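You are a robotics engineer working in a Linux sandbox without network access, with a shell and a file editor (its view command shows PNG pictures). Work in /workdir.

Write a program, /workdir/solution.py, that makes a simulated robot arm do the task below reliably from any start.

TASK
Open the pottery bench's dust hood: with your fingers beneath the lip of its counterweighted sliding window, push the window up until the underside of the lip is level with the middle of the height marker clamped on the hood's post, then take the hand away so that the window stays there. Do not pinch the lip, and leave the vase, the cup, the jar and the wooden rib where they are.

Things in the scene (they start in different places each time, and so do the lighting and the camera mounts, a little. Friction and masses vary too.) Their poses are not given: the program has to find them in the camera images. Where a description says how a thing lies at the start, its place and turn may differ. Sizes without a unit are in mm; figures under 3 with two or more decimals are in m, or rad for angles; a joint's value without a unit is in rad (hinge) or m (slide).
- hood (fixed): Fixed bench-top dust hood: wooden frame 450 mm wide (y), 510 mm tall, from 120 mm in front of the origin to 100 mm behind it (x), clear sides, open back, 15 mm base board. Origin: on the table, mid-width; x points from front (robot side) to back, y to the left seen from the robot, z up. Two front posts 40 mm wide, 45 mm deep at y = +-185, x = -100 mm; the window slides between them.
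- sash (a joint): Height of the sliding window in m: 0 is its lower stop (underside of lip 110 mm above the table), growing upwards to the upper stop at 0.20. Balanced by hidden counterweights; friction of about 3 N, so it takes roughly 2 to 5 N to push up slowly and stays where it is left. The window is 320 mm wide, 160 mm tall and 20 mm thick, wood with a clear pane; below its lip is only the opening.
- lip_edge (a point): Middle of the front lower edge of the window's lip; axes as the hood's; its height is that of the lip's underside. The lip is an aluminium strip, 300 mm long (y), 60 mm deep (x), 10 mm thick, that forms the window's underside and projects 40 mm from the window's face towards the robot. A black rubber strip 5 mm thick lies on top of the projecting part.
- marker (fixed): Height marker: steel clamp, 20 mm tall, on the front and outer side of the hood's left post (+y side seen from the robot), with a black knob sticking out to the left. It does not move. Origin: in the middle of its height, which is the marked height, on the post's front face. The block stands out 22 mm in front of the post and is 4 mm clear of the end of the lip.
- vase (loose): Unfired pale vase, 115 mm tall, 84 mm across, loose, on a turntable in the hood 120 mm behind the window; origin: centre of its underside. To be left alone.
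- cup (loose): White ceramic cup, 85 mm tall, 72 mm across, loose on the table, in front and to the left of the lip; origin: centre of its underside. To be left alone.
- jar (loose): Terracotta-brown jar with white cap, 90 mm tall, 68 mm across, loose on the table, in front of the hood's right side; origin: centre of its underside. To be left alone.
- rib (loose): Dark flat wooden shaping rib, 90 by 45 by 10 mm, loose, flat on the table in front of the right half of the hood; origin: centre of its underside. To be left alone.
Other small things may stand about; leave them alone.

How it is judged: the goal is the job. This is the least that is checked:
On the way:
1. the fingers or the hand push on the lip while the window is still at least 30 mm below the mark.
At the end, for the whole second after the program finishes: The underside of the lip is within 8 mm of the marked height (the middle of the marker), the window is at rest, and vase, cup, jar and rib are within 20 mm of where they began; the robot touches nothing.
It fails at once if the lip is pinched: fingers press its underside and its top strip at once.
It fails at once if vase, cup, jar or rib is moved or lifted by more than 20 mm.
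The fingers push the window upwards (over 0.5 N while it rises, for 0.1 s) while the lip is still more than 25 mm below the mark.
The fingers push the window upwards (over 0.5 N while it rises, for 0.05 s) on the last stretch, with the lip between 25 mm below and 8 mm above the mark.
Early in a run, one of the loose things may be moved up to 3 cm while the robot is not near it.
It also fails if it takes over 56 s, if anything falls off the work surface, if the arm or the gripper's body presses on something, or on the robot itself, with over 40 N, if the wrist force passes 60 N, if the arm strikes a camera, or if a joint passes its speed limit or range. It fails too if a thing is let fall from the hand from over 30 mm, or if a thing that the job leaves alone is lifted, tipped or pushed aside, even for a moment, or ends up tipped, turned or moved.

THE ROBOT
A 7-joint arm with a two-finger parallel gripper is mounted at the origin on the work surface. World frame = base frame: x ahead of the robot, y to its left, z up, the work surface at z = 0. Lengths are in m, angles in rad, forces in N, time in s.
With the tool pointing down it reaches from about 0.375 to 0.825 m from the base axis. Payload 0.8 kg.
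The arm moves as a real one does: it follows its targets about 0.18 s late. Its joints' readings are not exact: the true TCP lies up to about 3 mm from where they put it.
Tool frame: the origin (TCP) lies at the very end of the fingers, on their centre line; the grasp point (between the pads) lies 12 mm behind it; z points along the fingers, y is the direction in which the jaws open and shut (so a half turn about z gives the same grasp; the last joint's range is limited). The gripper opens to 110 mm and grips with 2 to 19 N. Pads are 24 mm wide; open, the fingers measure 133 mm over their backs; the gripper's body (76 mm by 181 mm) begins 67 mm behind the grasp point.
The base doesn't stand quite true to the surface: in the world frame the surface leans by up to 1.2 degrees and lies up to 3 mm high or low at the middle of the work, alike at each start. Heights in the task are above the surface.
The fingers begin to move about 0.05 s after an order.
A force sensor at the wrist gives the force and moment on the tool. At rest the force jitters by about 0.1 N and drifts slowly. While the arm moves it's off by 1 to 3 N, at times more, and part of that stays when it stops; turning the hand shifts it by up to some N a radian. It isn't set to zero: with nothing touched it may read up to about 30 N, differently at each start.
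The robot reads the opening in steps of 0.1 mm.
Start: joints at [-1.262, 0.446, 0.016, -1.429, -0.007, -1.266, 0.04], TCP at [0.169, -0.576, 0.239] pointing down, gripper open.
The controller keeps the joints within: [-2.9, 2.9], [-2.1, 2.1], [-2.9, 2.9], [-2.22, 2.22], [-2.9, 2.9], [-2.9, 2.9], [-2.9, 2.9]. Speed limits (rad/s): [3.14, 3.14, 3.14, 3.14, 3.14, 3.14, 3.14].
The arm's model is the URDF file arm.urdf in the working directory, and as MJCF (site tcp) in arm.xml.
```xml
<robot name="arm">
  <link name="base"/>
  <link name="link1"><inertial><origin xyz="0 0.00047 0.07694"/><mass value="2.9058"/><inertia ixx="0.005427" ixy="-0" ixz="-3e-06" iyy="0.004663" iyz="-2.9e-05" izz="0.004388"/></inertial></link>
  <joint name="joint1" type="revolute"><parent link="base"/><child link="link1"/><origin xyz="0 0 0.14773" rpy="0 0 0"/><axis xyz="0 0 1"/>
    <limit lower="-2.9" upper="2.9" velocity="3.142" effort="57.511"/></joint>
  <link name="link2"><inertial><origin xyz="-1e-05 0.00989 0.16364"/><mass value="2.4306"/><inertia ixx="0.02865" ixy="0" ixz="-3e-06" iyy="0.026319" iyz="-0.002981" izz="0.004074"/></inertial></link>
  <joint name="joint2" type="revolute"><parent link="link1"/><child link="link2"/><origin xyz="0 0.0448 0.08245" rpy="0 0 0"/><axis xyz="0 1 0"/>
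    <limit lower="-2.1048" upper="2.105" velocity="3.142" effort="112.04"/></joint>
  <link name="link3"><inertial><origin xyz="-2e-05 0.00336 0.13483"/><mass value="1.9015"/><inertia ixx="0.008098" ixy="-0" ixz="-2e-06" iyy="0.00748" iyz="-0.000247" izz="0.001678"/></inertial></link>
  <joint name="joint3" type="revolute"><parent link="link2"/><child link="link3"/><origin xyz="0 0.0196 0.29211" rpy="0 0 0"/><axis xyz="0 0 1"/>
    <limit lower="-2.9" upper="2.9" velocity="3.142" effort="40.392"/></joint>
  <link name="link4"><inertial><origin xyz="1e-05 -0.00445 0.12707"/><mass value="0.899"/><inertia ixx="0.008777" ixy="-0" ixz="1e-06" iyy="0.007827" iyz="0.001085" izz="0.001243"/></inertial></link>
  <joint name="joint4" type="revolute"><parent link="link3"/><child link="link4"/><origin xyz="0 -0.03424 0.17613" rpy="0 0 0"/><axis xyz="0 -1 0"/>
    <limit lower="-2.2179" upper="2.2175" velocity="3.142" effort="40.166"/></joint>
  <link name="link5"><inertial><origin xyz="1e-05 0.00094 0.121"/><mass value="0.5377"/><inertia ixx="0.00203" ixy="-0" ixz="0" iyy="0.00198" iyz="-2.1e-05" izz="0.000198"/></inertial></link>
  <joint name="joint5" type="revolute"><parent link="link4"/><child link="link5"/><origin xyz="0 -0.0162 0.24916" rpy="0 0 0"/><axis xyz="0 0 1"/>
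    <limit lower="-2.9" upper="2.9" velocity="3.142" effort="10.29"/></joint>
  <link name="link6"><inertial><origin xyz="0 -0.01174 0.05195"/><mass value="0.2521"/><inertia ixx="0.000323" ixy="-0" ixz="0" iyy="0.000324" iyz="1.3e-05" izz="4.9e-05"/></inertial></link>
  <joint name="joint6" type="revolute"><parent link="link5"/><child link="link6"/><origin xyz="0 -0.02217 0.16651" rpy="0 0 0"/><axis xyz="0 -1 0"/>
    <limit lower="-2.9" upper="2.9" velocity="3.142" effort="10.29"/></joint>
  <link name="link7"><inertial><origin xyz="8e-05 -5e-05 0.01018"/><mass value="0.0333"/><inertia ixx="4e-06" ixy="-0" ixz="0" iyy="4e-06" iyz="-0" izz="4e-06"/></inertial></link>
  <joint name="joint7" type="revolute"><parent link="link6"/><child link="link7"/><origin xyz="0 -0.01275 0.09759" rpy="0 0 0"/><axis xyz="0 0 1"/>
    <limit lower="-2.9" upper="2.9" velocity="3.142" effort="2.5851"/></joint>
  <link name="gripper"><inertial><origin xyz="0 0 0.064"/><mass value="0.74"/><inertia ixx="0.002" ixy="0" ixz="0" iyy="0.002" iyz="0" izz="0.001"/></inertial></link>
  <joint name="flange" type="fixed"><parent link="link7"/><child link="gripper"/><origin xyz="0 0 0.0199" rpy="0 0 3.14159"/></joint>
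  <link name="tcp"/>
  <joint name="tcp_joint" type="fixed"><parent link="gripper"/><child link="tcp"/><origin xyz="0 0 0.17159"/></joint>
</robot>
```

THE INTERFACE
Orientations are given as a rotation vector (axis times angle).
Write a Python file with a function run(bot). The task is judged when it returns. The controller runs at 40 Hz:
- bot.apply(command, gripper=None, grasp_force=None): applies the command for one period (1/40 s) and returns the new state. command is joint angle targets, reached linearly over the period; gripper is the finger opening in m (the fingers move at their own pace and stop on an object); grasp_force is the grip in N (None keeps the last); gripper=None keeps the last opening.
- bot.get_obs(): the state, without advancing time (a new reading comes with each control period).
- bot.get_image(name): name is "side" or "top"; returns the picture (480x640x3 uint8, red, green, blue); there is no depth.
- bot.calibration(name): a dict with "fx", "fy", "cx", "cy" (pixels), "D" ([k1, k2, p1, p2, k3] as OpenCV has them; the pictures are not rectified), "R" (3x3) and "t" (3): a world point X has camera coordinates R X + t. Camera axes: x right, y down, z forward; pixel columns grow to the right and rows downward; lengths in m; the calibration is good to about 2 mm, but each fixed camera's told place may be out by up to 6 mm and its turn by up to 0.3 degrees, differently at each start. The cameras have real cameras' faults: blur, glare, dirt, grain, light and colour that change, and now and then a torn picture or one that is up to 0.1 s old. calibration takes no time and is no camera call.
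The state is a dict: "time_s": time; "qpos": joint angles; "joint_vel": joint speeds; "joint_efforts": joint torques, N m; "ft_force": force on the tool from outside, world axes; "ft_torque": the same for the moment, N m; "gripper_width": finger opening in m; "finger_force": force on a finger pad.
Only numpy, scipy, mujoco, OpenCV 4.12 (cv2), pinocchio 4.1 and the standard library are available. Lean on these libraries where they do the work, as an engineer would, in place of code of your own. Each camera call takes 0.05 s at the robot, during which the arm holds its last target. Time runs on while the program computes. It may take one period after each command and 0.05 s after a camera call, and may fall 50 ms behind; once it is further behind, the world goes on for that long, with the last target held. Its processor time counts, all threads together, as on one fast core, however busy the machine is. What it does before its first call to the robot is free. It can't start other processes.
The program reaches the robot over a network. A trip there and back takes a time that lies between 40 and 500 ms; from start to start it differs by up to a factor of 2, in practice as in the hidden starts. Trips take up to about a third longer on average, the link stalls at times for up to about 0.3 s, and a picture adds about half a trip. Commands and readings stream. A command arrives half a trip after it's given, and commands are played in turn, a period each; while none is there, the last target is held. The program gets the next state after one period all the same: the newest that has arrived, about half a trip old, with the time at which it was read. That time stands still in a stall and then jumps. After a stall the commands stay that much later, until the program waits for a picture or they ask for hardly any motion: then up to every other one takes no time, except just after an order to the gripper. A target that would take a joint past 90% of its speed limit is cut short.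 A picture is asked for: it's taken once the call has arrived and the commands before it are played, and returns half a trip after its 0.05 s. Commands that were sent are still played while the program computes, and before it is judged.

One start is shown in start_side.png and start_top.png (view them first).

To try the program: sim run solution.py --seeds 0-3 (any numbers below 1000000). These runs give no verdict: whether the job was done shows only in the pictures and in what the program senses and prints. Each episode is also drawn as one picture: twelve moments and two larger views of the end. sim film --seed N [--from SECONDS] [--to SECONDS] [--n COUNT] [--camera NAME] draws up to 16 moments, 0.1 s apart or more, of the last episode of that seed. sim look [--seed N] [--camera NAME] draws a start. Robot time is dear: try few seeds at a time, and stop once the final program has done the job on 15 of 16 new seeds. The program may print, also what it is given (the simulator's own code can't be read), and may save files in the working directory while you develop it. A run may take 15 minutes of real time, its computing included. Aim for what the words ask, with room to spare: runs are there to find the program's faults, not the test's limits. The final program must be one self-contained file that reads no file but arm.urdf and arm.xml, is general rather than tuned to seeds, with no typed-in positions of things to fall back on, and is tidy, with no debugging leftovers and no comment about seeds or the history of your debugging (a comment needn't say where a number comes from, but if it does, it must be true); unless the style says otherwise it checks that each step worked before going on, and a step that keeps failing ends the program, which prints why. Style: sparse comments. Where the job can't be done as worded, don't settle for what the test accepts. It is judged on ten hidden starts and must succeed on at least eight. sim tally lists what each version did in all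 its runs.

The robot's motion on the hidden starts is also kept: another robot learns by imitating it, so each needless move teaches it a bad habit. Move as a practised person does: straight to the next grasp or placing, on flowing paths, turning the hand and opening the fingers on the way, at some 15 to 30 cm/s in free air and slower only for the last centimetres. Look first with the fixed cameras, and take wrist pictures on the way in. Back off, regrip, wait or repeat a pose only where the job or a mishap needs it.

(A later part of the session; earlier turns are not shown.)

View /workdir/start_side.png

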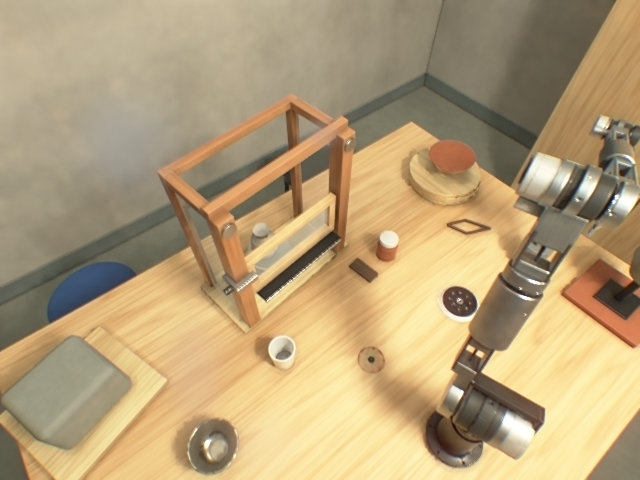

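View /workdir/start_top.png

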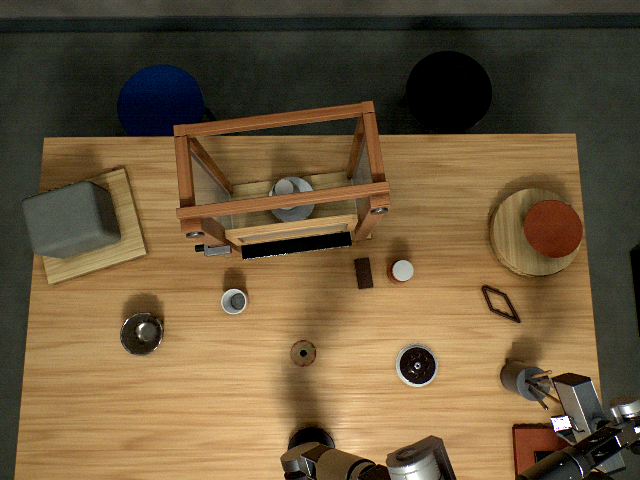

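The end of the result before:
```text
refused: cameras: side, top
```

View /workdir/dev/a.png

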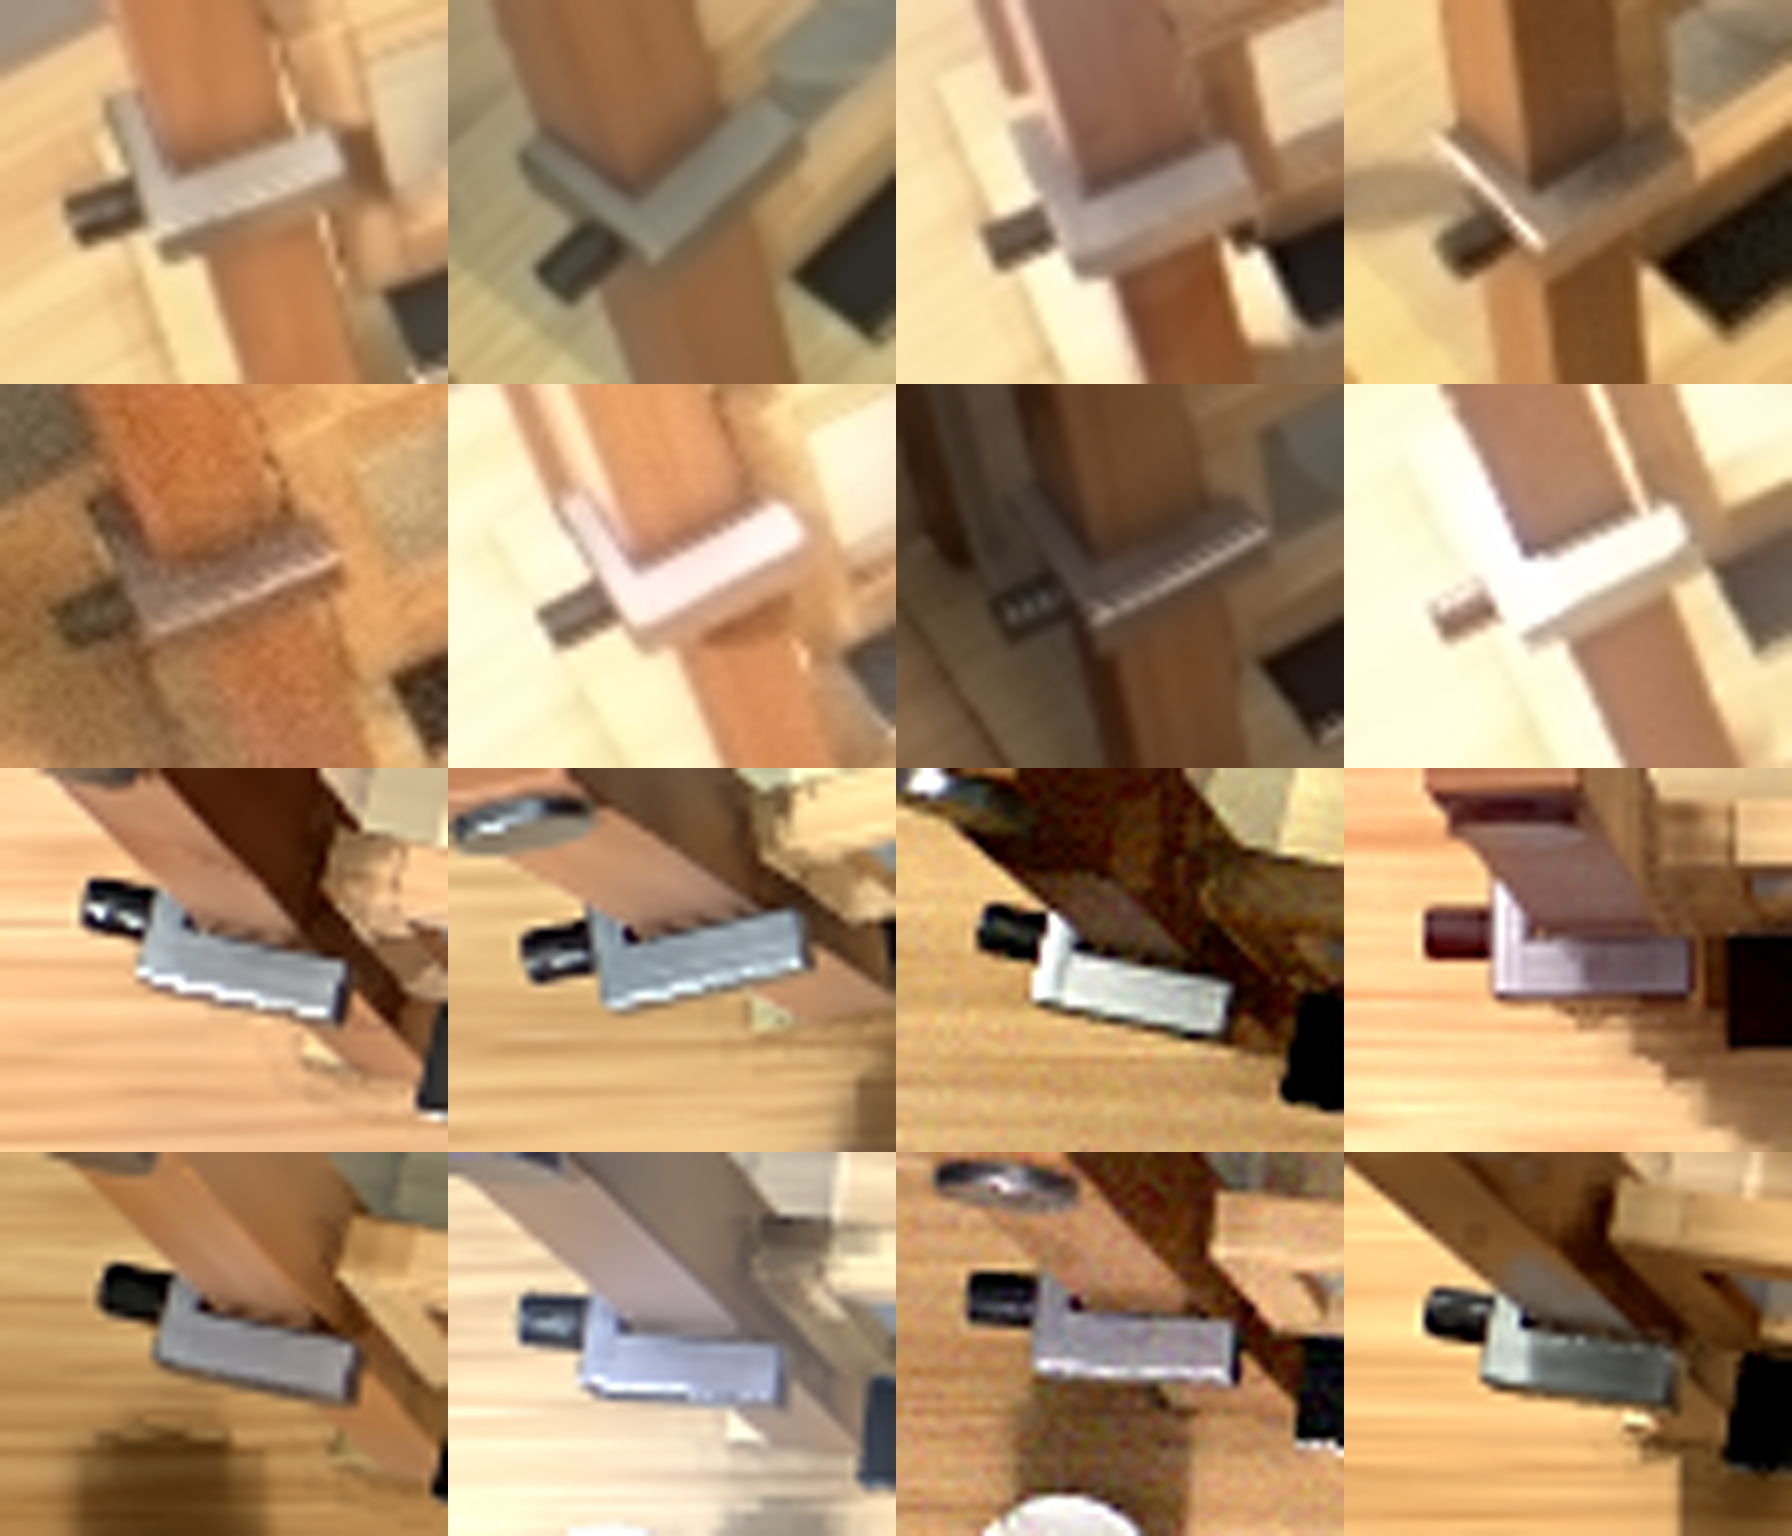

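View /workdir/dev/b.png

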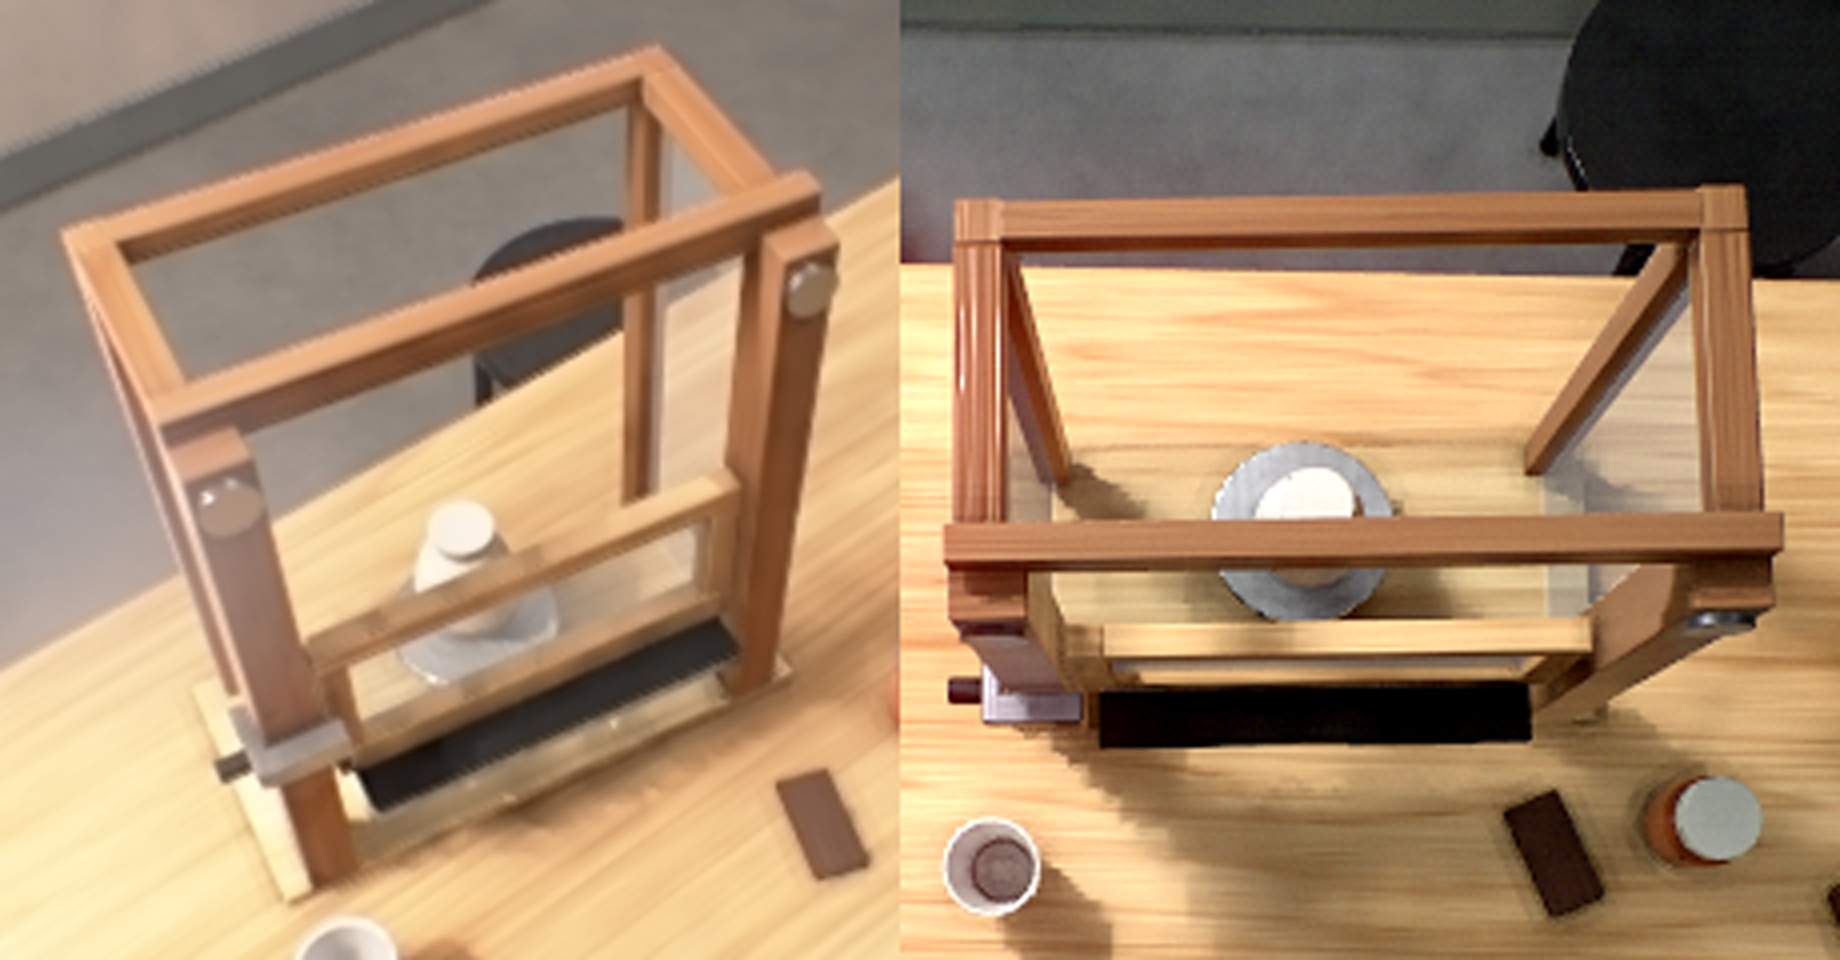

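```bash
cd /workdir; cat > dev/t0.py <<'E'
import cv2,pickle,numpy as np
D=[pickle.load(open(f'dev/cap_{k}.pkl','rb')) for k in range(8)]
a=np.mean(D[3]['side'],0).astype('uint8')[75:325,200:410,::-1]
cv2.imwrite('dev/b.png',cv2.resize(a,None,fx=5,fy=5,interpolation=cv2.INTER_CUBIC))
E
python3 dev/t0.py
```

View /workdir/dev/b.png

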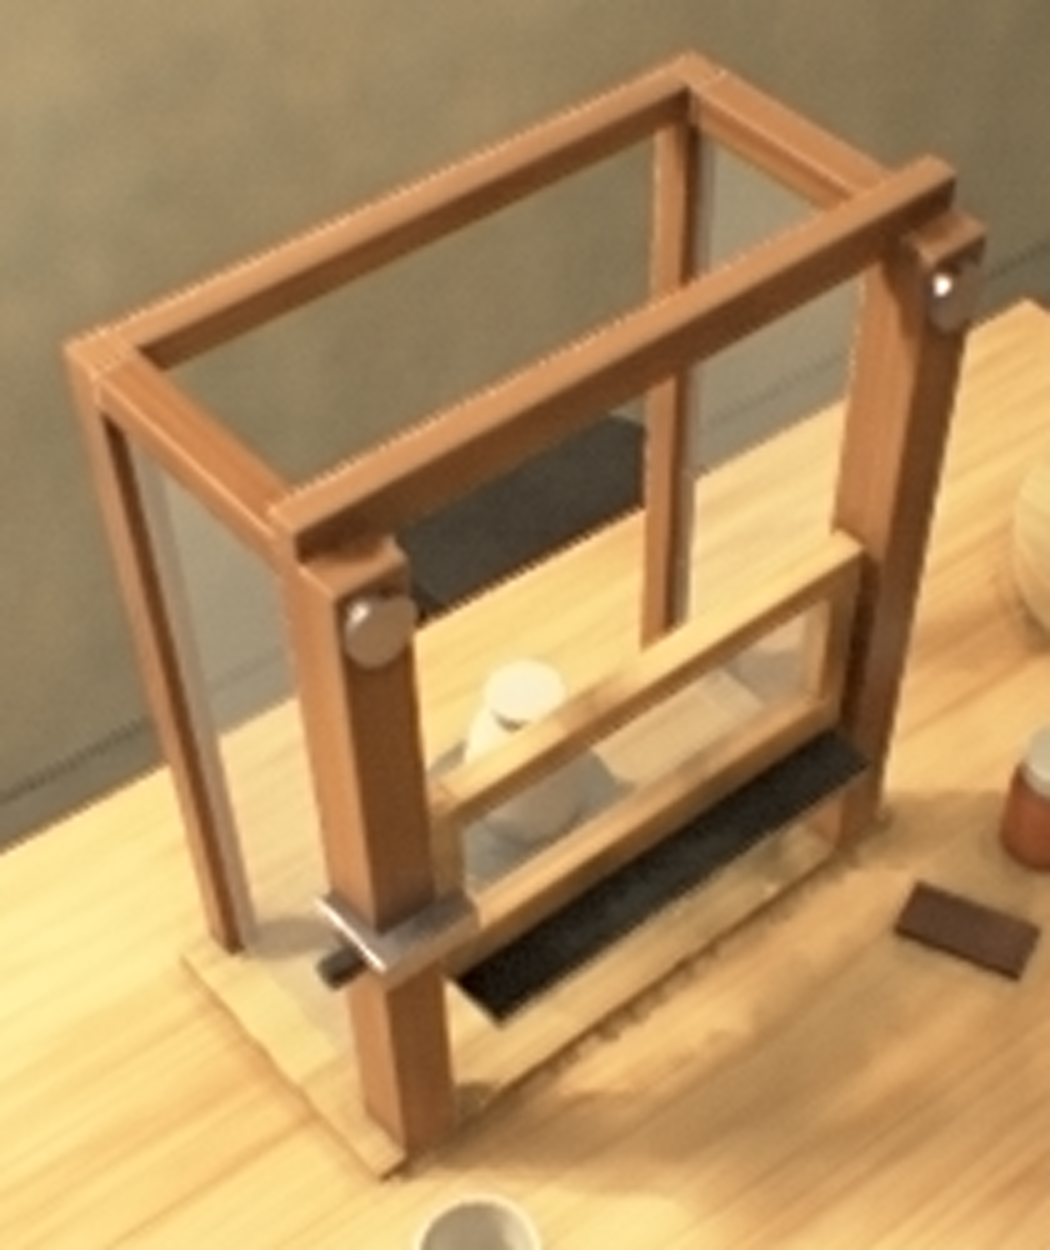

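```bash
cd /workdir; cat > dev/t1.py <<'E'
import cv2,pickle,numpy as np
np.set_printoptions(precision=1,suppress=True)
d=pickle.load(open('dev/cap_3.pkl','rb'))
P={'backL':((64,348),(956,201)),'backR':((692,50),(1744,185)),'beamLb':((268,514),(946,524)),'beamLf':((295,536),(945,560)),'beamRb':((930,153),(1782,513)),'beamRf':((955,175),(1783,548)),
'postLo':((335,598),(949,620)),'postLi':((405,560),(1026,618)),'postRo':((987,232),(1773,606)),'stripLf':((501,1020),(1101,746)),'stripRf':((868,763),(1531,739)),'stripLb':((455,980),(1100,692)),'stripRb':((832,730),(1529,684)),
'winR':((862,545),(1592,650)),'winRb':((842,530),(1590,619)),'markLf':((385,968),(984,718)),'knob':((326,975),(948,690))}
X={}
for k,(s,t) in P.items():
    uv={'side':(np.array(s)+.5)/5-.5+(200,75),'top':(np.array(t)-(900,0)+.5)/4-.5+(250,60)}
    A=0;b=0
    for n in uv:
        c=d['cal'][n];K=np.array([[c['fx'],0,c['cx']],[0,c['fy'],c['cy']],[0,0,1]])
        r=c['R'].T@np.append(cv2.undistortPoints(uv[n][None,None],K,c['D'])[0,0],1);r/=np.linalg.norm(r)
        M=np.eye(3)-np.outer(r,r);A=A+M;b=b+M@(-c['R'].T@c['t'])
    X[k]=np.linalg.solve(A,b)*1000
y=X['beamLf']-X['beamRf'];y/=np.linalg.norm(y);x=np.cross(y,[0,0,1]);x/=np.linalg.norm(x);R=np.array([x,y,np.cross(x,y)]).T
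o=(X['postLo']+X['postRo'])/2+122.5*x;o-=R[:,2]*o[2]
print(o,R*100)
for k in X:print(k,R.T@(X[k]-o))
E
python3 dev/t1.py
```

```text
[ 704.7 -115.     0.1] [[ 99.9  -3.4  -0.1]
 [  3.4  99.9   2.2]
 [ -0.   -2.2 100. ]]
backL [ 96.3 203.8 487.3]
backR [  96.2 -200.4  488.5]
beamLb [-77.7 205.2 504. ]
beamLf [-96.4 205.  504.5]
beamRb [ -79.9 -203.3  509.5]
beamRf [ -96.4 -204.8  504.5]
postLo [-123.3  205.4  488.2]
postLi [-122.4  167.2  486.2]
postRo [-121.7 -205.4  484.2]
stripLf [-151.5  151.6  140. ]
stripRf [-149.9 -148.   137.6]
stripLb [-112.4  153.   137.9]
stripRb [-112.8 -149.8  136.2]
winR [-111.3 -158.1  290. ]
winRb [ -92.8 -158.8  288.4]
markLf [-144.1  219.   246.9]
knob [-125.  243.  242.]
```

```bash
cd /workdir; cat > dev/vis.py <<'E'
import cv2,pickle,numpy as np,itertools,time
from scipy.optimize import least_squares
np.set_printoptions(precision=1,suppress=True,linewidth=170)
G0=dict(top=485,bx0=-97,bx1=-78,bz0=480,bz1=505,by=205,sy0=180,sy1=203,sz0=462,sz1=485,kx0=73,kx1=95,px0=72,px1=96,py0=180,py1=204,
 wz=160,wr=22,wx0=-110,wx1=-90,lx0=-150,lx1=-110,ly=150,mx0=-144.5,my0=154,my1=217,mx1=-80,kx=-122,kr=8,ky=241,mxi=-122.5)
def boxes(g,s,m):
    B=[[g['bx0'],g['bx1'],-g['by'],g['by'],g['bz0'],g['bz1']],[g['kx0'],g['kx1'],-g['py0'],g['py0'],g['sz0'],g['sz1']]]
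    for b in ([-122.5,-77.5,165,205,15,g['top']],[-77.5,g['px0'],g['sy0'],g['sy1'],g['sz0'],g['sz1']],[g['px0'],g['px1'],g['py0'],g['py1'],15,g['sz1']]):
        B+=[b,b[:2]+[-b[3],-b[2]]+b[4:]]
    B+=[[g['wx0'],g['wx1'],-160,160,s+g['wz']-g['wr'],s+g['wz']],[g['lx0'],g['lx1'],-g['ly'],g['ly'],s+10,s+15]]
    B+=[[g['mx0'],g['mxi'],g['my0'],g['my1'],m-10,m+10],[-122.5,g['mx1'],205,g['my1'],m-10,m+10]]
    return np.array(B,float).reshape(-1,3,2)/1000
rot=lambda v:cv2.Rodrigues(np.asarray(v,float))[0]
class View:
    def __init__(s,c,p=np.zeros(6),e=np.zeros(6)):
        s.c=c;s.K=np.array([[c['fx'],0,c['cx']],[0,c['fy'],c['cy']],[0,0,1]]);s.D=c['D']
        H=rot([p[3],p[4],0])@rot([0,0,p[5]]);E=rot(e[3:])
        s.R=E@c['R']@H;s.t=E@(c['R']@p[:3]+c['t']+e[:3]);s.o=-s.R.T@s.t
    def proj(s,X):
        Y=X@s.R.T+s.t;u=Y[...,:2]/Y[...,2:];r=(u*u).sum(-1,keepdims=True)
        return u*(1+s.D[0]*r)*[s.K[0,0],s.K[1,1]]+s.K[:2,2]
    def rays(s,uv):
        u=cv2.undistortPoints(uv.reshape(-1,1,2).astype(float),s.K,s.D)[:,0]
        return np.c_[u,np.ones(len(u))]@s.R
def hit(o,d,B):
    t=(B[None]-o[None,None,:,None])/d[:,None,:,None]
    a=t.min(3).max(2);b=t.max(3).min(2)
    return np.where(a<b,a,np.inf)
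def pieces(v,B,ids,L=9):
    o=[]
    for i in ids:
        b=B[i];fr=np.c_[v.o<b[:,0],v.o>b[:,1]]
        for a in range(3):
            j,k=(a+1)%3,(a+2)%3
            for sj,sk in itertools.product((0,1),repeat=2):
                if fr[j,sj]==fr[k,sk]:continue
                f=np.zeros((2,3));f[:,j]=sj;f[:,k]=sk;f[1,a]=1
                u=v.proj(b[:,0]+f*(b[:,1]-b[:,0]));l=np.linalg.norm(u[1]-u[0])
                if l<6: continue
                n=max(1,int((l-3)/L));
                for q in range(n):
                    o.append((i,f[0]+(f[1]-f[0])*(1.5+(l-3)*q/n)/l,f[0]+(f[1]-f[0])*(1.5+(l-3)*(q+1)/n)/l))
    I=np.array([x[0] for x in o]);F=np.array([x[1:] for x in o])
    X=pts(B,I,F).reshape(-1,3)
    ok=(hit(v.o,X-v.o,B).min(1)>.998).reshape(-1,2).all(1)
    return I[ok],F[ok]
def pts(B,I,F): return B[I,None,:,0]+F*(B[I,None,:,1]-B[I,None,:,0])
def profile(im,U,r):
    t=U[:,1]-U[:,0];n=t[:,::-1]*[1,-1]/np.linalg.norm(t,axis=1)[:,None]
    off=np.arange(-r-.75,r+.76,.25)
    P=(U[:,0,None,None]+t[:,None,None]*np.linspace(0,1,8)[None,:,None,None]+n[:,None,None]*off[None,None,:,None]).astype('f4')
    S=cv2.remap(im,P.reshape(-1,len(off),2),None,cv2.INTER_CUBIC).reshape(len(U),8,len(off),3).mean(1)
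    return n,off[2:-2],np.linalg.norm(S[:,4:]-S[:,:-4],axis=2)
def measure(im,U,r):
    n,off,g=profile(im,U,r)
    pk=(g[:,1:-1]>=g[:,2:])&(g[:,1:-1]>g[:,:-2])
    sc=pk*g[:,1:-1]*np.exp(-.5*(off[1:-1]/r)**2);k=sc.argmax(1)+1;a=np.arange(len(U))
    l,c,h=g[a,k-1],g[a,k],g[a,k+1]
    d=off[k]+.125*np.clip((h-l)/np.maximum(2*c-l-h,1e-6),-1,1)
    s=sc.max(1)
    return U.mean(1)+n*d[:,None],n,s/(s+np.median(s)*.7+1e-6)
def coarse(im,c):
    v=View(c);st=.004;n=150;out=[];ctr=np.array([.65,0])
    a=np.arange(-n,n+1)*st
    X=np.stack(np.broadcast_arrays(ctr[0]+a[:,None],ctr[1]+a[None],.485),-1)
    flat=cv2.remap(cv2.GaussianBlur(im,(0,0),1),v.proj(X).astype('f4'),None,cv2.INTER_LINEAR,borderMode=cv2.BORDER_REPLICATE)
    red=(flat[...,0]-flat[...,1])/(flat.sum(2)+30)
    b=np.arange(-70,71)*st
    for yaw in np.radians(np.arange(-36,37,2)):
        x=np.cos(yaw)*b[:,None]+np.sin(yaw)*b[None];y=-np.sin(yaw)*b[:,None]+np.cos(yaw)*b[None]
        d=abs(np.maximum(abs(x)-.085,abs(y)-.192))
        T=(d<.012)/(d<.012).sum()-((d>.014)&(d<.03))/((d>.014)&(d<.03)).sum()
        r=cv2.matchTemplate(red,T.astype('f4'),cv2.TM_CCOEFF_NORMED)
        _,m,_,(j,i)=cv2.minMaxLoc(r);out.append((m,ctr[0]+a[i+70],ctr[1]+a[j+70],yaw))
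    return max(out)
N=('side','top')
SIG=np.r_[1,1,.004,.015,.015,1,[.003]*3,[.0025]*3,[.003]*3,[.0025]*3]
def views(d,p): return [View(d['cal'][n],p[:6],p[6+6*i:12+6*i]) for i,n in enumerate(N)]
def fit(d,g):
    sc,x,y,yaw=coarse(d['im'][1],d['cal']['top']);p0=np.zeros(18);p0[[0,1,5]]=x,y,yaw;p=p0.copy()
    B=boxes(g,120,240)[:8]
    for r in(6,4,2,1.5):
        M=[]
        for v,im in zip(views(d,p),d['im']):
            I,F=pieces(v,B,range(8));X=pts(B,I,F);M.append((X.mean(1),*measure(im,v.proj(X),r)))
        def res(p):
            e=np.concatenate([((v.proj(X)-u)*n).sum(1) for v,(X,u,n,w) in zip(views(d,p),M)])/(r/4)
            return np.r_[np.sign(e)*np.sqrt(np.log1p(e*e))*np.r_[M[0][3],M[1][3]],(p-p0)/SIG]
        p=least_squares(res,p,x_scale=SIG.clip(0,.01),method='lm').x
    def scan(zs,f,ids):
        S=[]
        for v,im in zip(views(d,p),d['im']):
            I,F=pieces(v,f(zs[len(zs)//3]),ids)
            S.append([np.sqrt(profile(im,v.proj(pts(f(z),I,F)),0)[2][:,1]).mean() for z in zs])
        return zs[np.argmax(np.sum(S,0))],zs[np.argmax(S,1)]
    s,s2=scan(np.arange(100,180,1.),lambda z:boxes(g,z,300),[8,9])
    m,m2=scan(np.arange(150,330,1.),lambda z:boxes(g,s,z),[10,11])
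    print(round(sc,2),p[:3]*1000,np.degrees(p[3:6]),s,s2,m,m2,p[6:]*1000)
    return np.r_[p,s/1000,m/1000]
def load(k):
    d=pickle.load(open(f'dev/cap_{k}.pkl','rb'));d['im']=[np.mean(d[n],0).astype('f4') for n in N];return d
def draw(d,p,g,f=4):
    o=[];B=boxes(g,p[18]*1000,p[19]*1000)
    for v,im in zip(views(d,p),d['im']):
        c=v.proj(np.array([-.02,0,.3])).astype(int)-(120,105)
        a=cv2.resize(im[c[1]:c[1]+250,c[0]:c[0]+240,::-1],None,fx=f,fy=f,interpolation=cv2.INTER_CUBIC).clip(0,255).astype('uint8')
        for U in v.proj(pts(B,*pieces(v,B,range(len(B))))):
            U=(((U-c+.5)*f-.5)*16).astype(int);cv2.line(a,tuple(U[0]),tuple(U[1]),(0,255,0),1,cv2.LINE_AA,4)
        o.append(a)
    return np.hstack(o)
if __name__=='__main__':
    import glob
    D=[load(k) for k in range(len(glob.glob('dev/cap_*.pkl')))];g=dict(G0)
    P=np.array([fit(d,g) for d in D])
    keys='top bx0 bx1 bz0 bz1 sy0 sy1 sz0 sz1 kx0 kx1 px0 px1 py0 py1 wz wr lx0 lx1 ly my0 my1'.split()
    for r in(2,1.5,1.5):
        M=[]
        for d,p in zip(D,P):
            B=boxes(g,*p[18:]*1000);m=[]
            for v,im in zip(views(d,p),d['im']):
                I,F=pieces(v,B,range(12));m.append((I,F,*measure(im,v.proj(pts(B,I,F)),r)))
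            M.append(m)
        def one(k,p,gv):
            B=boxes({**g,**dict(zip(keys,gv*1000))},*p[18:]*1000)
            e=np.concatenate([((v.proj(pts(B,I,F).mean(1))-u)*n).sum(1) for v,(I,F,u,n,w) in zip(views(D[k],p),M[k])])/.35
            return np.r_[e,p[2:18]/SIG[2:]]
        gv=np.array([g[k] for k in keys])/1000;ng=len(keys);n=ng+20*len(D)
        for it in range(8):
            H=np.zeros((n,n));b=np.zeros(n);H[:ng,:ng]=np.eye(ng)/.005**2;b[:ng]=(gv-np.array([G0[k] for k in keys])/1000)/.005**2;med=[]
            for k in range(len(D)):
                x=np.r_[gv,P[k]];f=lambda x:one(k,x[ng:],x[:ng]);e=f(x)
                J=np.array([(f(x+1e-6*u)-e)/1e-6 for u in np.eye(len(x))]).T
                w=np.r_[np.r_[M[k][0][4],M[k][1][4]]**2/(1+e[:-16]**2),np.ones(16)];med.append(np.median(abs(e[:-16]))*35)
                ix=np.r_[:ng,ng+20*k:ng+20*k+20];H[np.ix_(ix,ix)]+=J.T@(J*w[:,None]);b[ix]+=J.T@(w*e)
            dx=-np.linalg.solve(H,b);gv+=dx[:ng];P+=dx[ng:].reshape(-1,20)
        g.update(zip(keys,gv*1000));print(np.array(med))
    sd=np.sqrt(np.diag(np.linalg.inv(H)))*1000
    print(' '.join(f'{k}={g[k]:.1f}({s:.1f})' for k,s in zip(keys,sd)));print(P*1000)
    pickle.dump((g,P),open('dev/ba.pkl','wb'))
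    cv2.imwrite('dev/a.png',draw(D[1],P[1],g))
E
time python3 dev/vis.py
```

View /workdir/dev/a.png

```text
0.3 [746.9  -4.5  -0.7] [ -0.8   0.  -12.4] 117.0 [117. 119.] 258.0 [235. 258.] [ 2.4  1.3  1.1 -1.9 -0.5 -0.2 -1.8 -1.9 -1.   1.1  1.2  1.3]
0.35 [712.7  60.6  -3.7] [-0.5  0.1 11.1] 118.0 [119. 117.] 274.0 [253. 270.] [ 1.3 -2.6  4.4  0.1  1.7 -0.5 -4.   2.9 -0.4 -0.5 -2.2 -0.1]
0.28 [698.8   5.5   2.5] [ -0.6  -0.2 -10.3] 109.0 [109. 107.] 205.0 [207. 223.] [-1.3 -0.  -0.4 -0.2 -1.8 -0.3  1.2  0.5 -1.1 -0.2  1.7  0.6]
0.29 [ 704.9 -110.7    3.7] [-1.  -0.3  2. ] 121.0 [122. 115.] 246.0 [258. 244.] [-1.2 -1.1 -0.7  0.1  0.5 -0.8  0.6  1.  -1.   1.2  0.4 -0.3]
0.31 [764.1  22.7  -3.2] [ -0.7  -0.4 -10.6] 120.0 [127. 120.] 259.0 [272. 261.] [ 0.1 -1.5  0.9 -0.5 -1.7 -1.7 -1.2  1.6  1.8 -0.2  1.3  2.1]
0.35 [756.2  28.8  -3.6] [-0.7 -0.6 -5.5] 100.0 [101. 100.] 234.0 [223. 235.] [ 0.7  0.3  3.5  1.2 -0.9 -0.7 -1.6  0.9 -1.1 -2.3 -1.   1.3]
0.31 [728.8 -57.5   2. ] [-0.8 -0.5 -3.1] 117.0 [123. 111.] 251.0 [265. 251.] [-1.3 -2.2 -0.4 -0.1 -0.1  1.   0.1  2.1  0.2  0.3  1.3 -1.5]
0.29 [750.6  56.6  -5.5] [-0.8 -0.7 -6.7] 142.0 [143. 141.] 177.0 [210. 175.] [-2.   4.4  5.8 -2.2 -0.1 -0.7  1.7  0.5 -4.3 -0.5 -0.2 -0.1]
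[26.7 15.6 19.9 14.6 20.6 23.6 14.5 23.3]
[22.5 13.8 17.5 15.6 18.7 20.1 14.7 20.3]
[21.7 13.8 17.5 16.3 19.5 19.9 14.7 20.6]
top=485.6(1.6) bx0=-97.1(0.3) bx1=-78.8(0.3) bz0=476.4(1.0) bz1=507.8(1.0) sy0=177.9(0.2) sy1=202.5(0.2) sz0=465.3(1.0) sz1=488.0(0.9) kx0=75.7(0.3) kx1=94.0(0.3) px0=72.7(0.3) px1=96.1(0.4) py0=178.0(0.2) py1=201.8(0.2) wz=160.2(0.7) wr=20.8(0.5) lx0=-148.0(0.3) lx1=-111.0(0.3) ly=150.1(0.3) my0=155.7(0.6) my1=215.9(0.4)
[[ 743.3   -2.2   -1.9  -10.6    7.6 -215.7    1.6    2.8    0.3   -1.9    0.3   -0.9   -0.    -2.7   -0.4    1.5    0.5    1.2  122.5  263.4]
 [ 709.7   61.8   -4.5   -9.7    6.3  196.6    1.4   -1.8    3.7    0.3    1.7   -0.7   -3.3    2.1    0.3   -0.6   -2.3    0.1  122.5  280.9]
 [ 697.     5.6    1.1  -10.5    1.1 -180.5   -1.9    1.8    0.7    0.3   -1.    -0.2    2.2    0.1   -2.3   -1.     0.5    0.   112.6  208.1]
 [ 700.7 -108.7    2.6  -15.5    3.5   35.3   -1.4    1.3   -1.5    1.     0.2    0.3    2.3   -0.8   -1.1   -0.4    0.3   -0.8  125.7  251.6]
 [ 760.8   23.2   -5.    -9.3    2.9 -186.4   -0.7   -0.6    2.5   -0.9   -1.    -1.9   -0.7    2.     0.8   -0.6    0.5    1.7  130.1  262.2]
 [ 749.7   31.3   -3.3  -11.     2.4  -97.9    0.4   -0.3    1.5    0.6   -1.1   -0.6   -1.1    0.8    0.7   -1.7    0.1    1.1  104.   235.5]
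 [ 723.6  -55.6    1.8  -12.7    0.9  -53.6   -1.1   -1.7   -0.9   -0.4   -0.7    1.8    0.4    1.4    0.5   -0.3    2.2   -1.8  125.6  258.3]
 [ 749.1   57.6   -6.2  -13.4   -9.5 -117.3   -1.7    4.9    5.4   -2.7   -0.3   -0.8    1.9   -0.1   -3.8   -0.2    0.3    0.1  144.8  183.1]]

real	0m4.545s
user	0m6.966s
sys	0m0.084s
```

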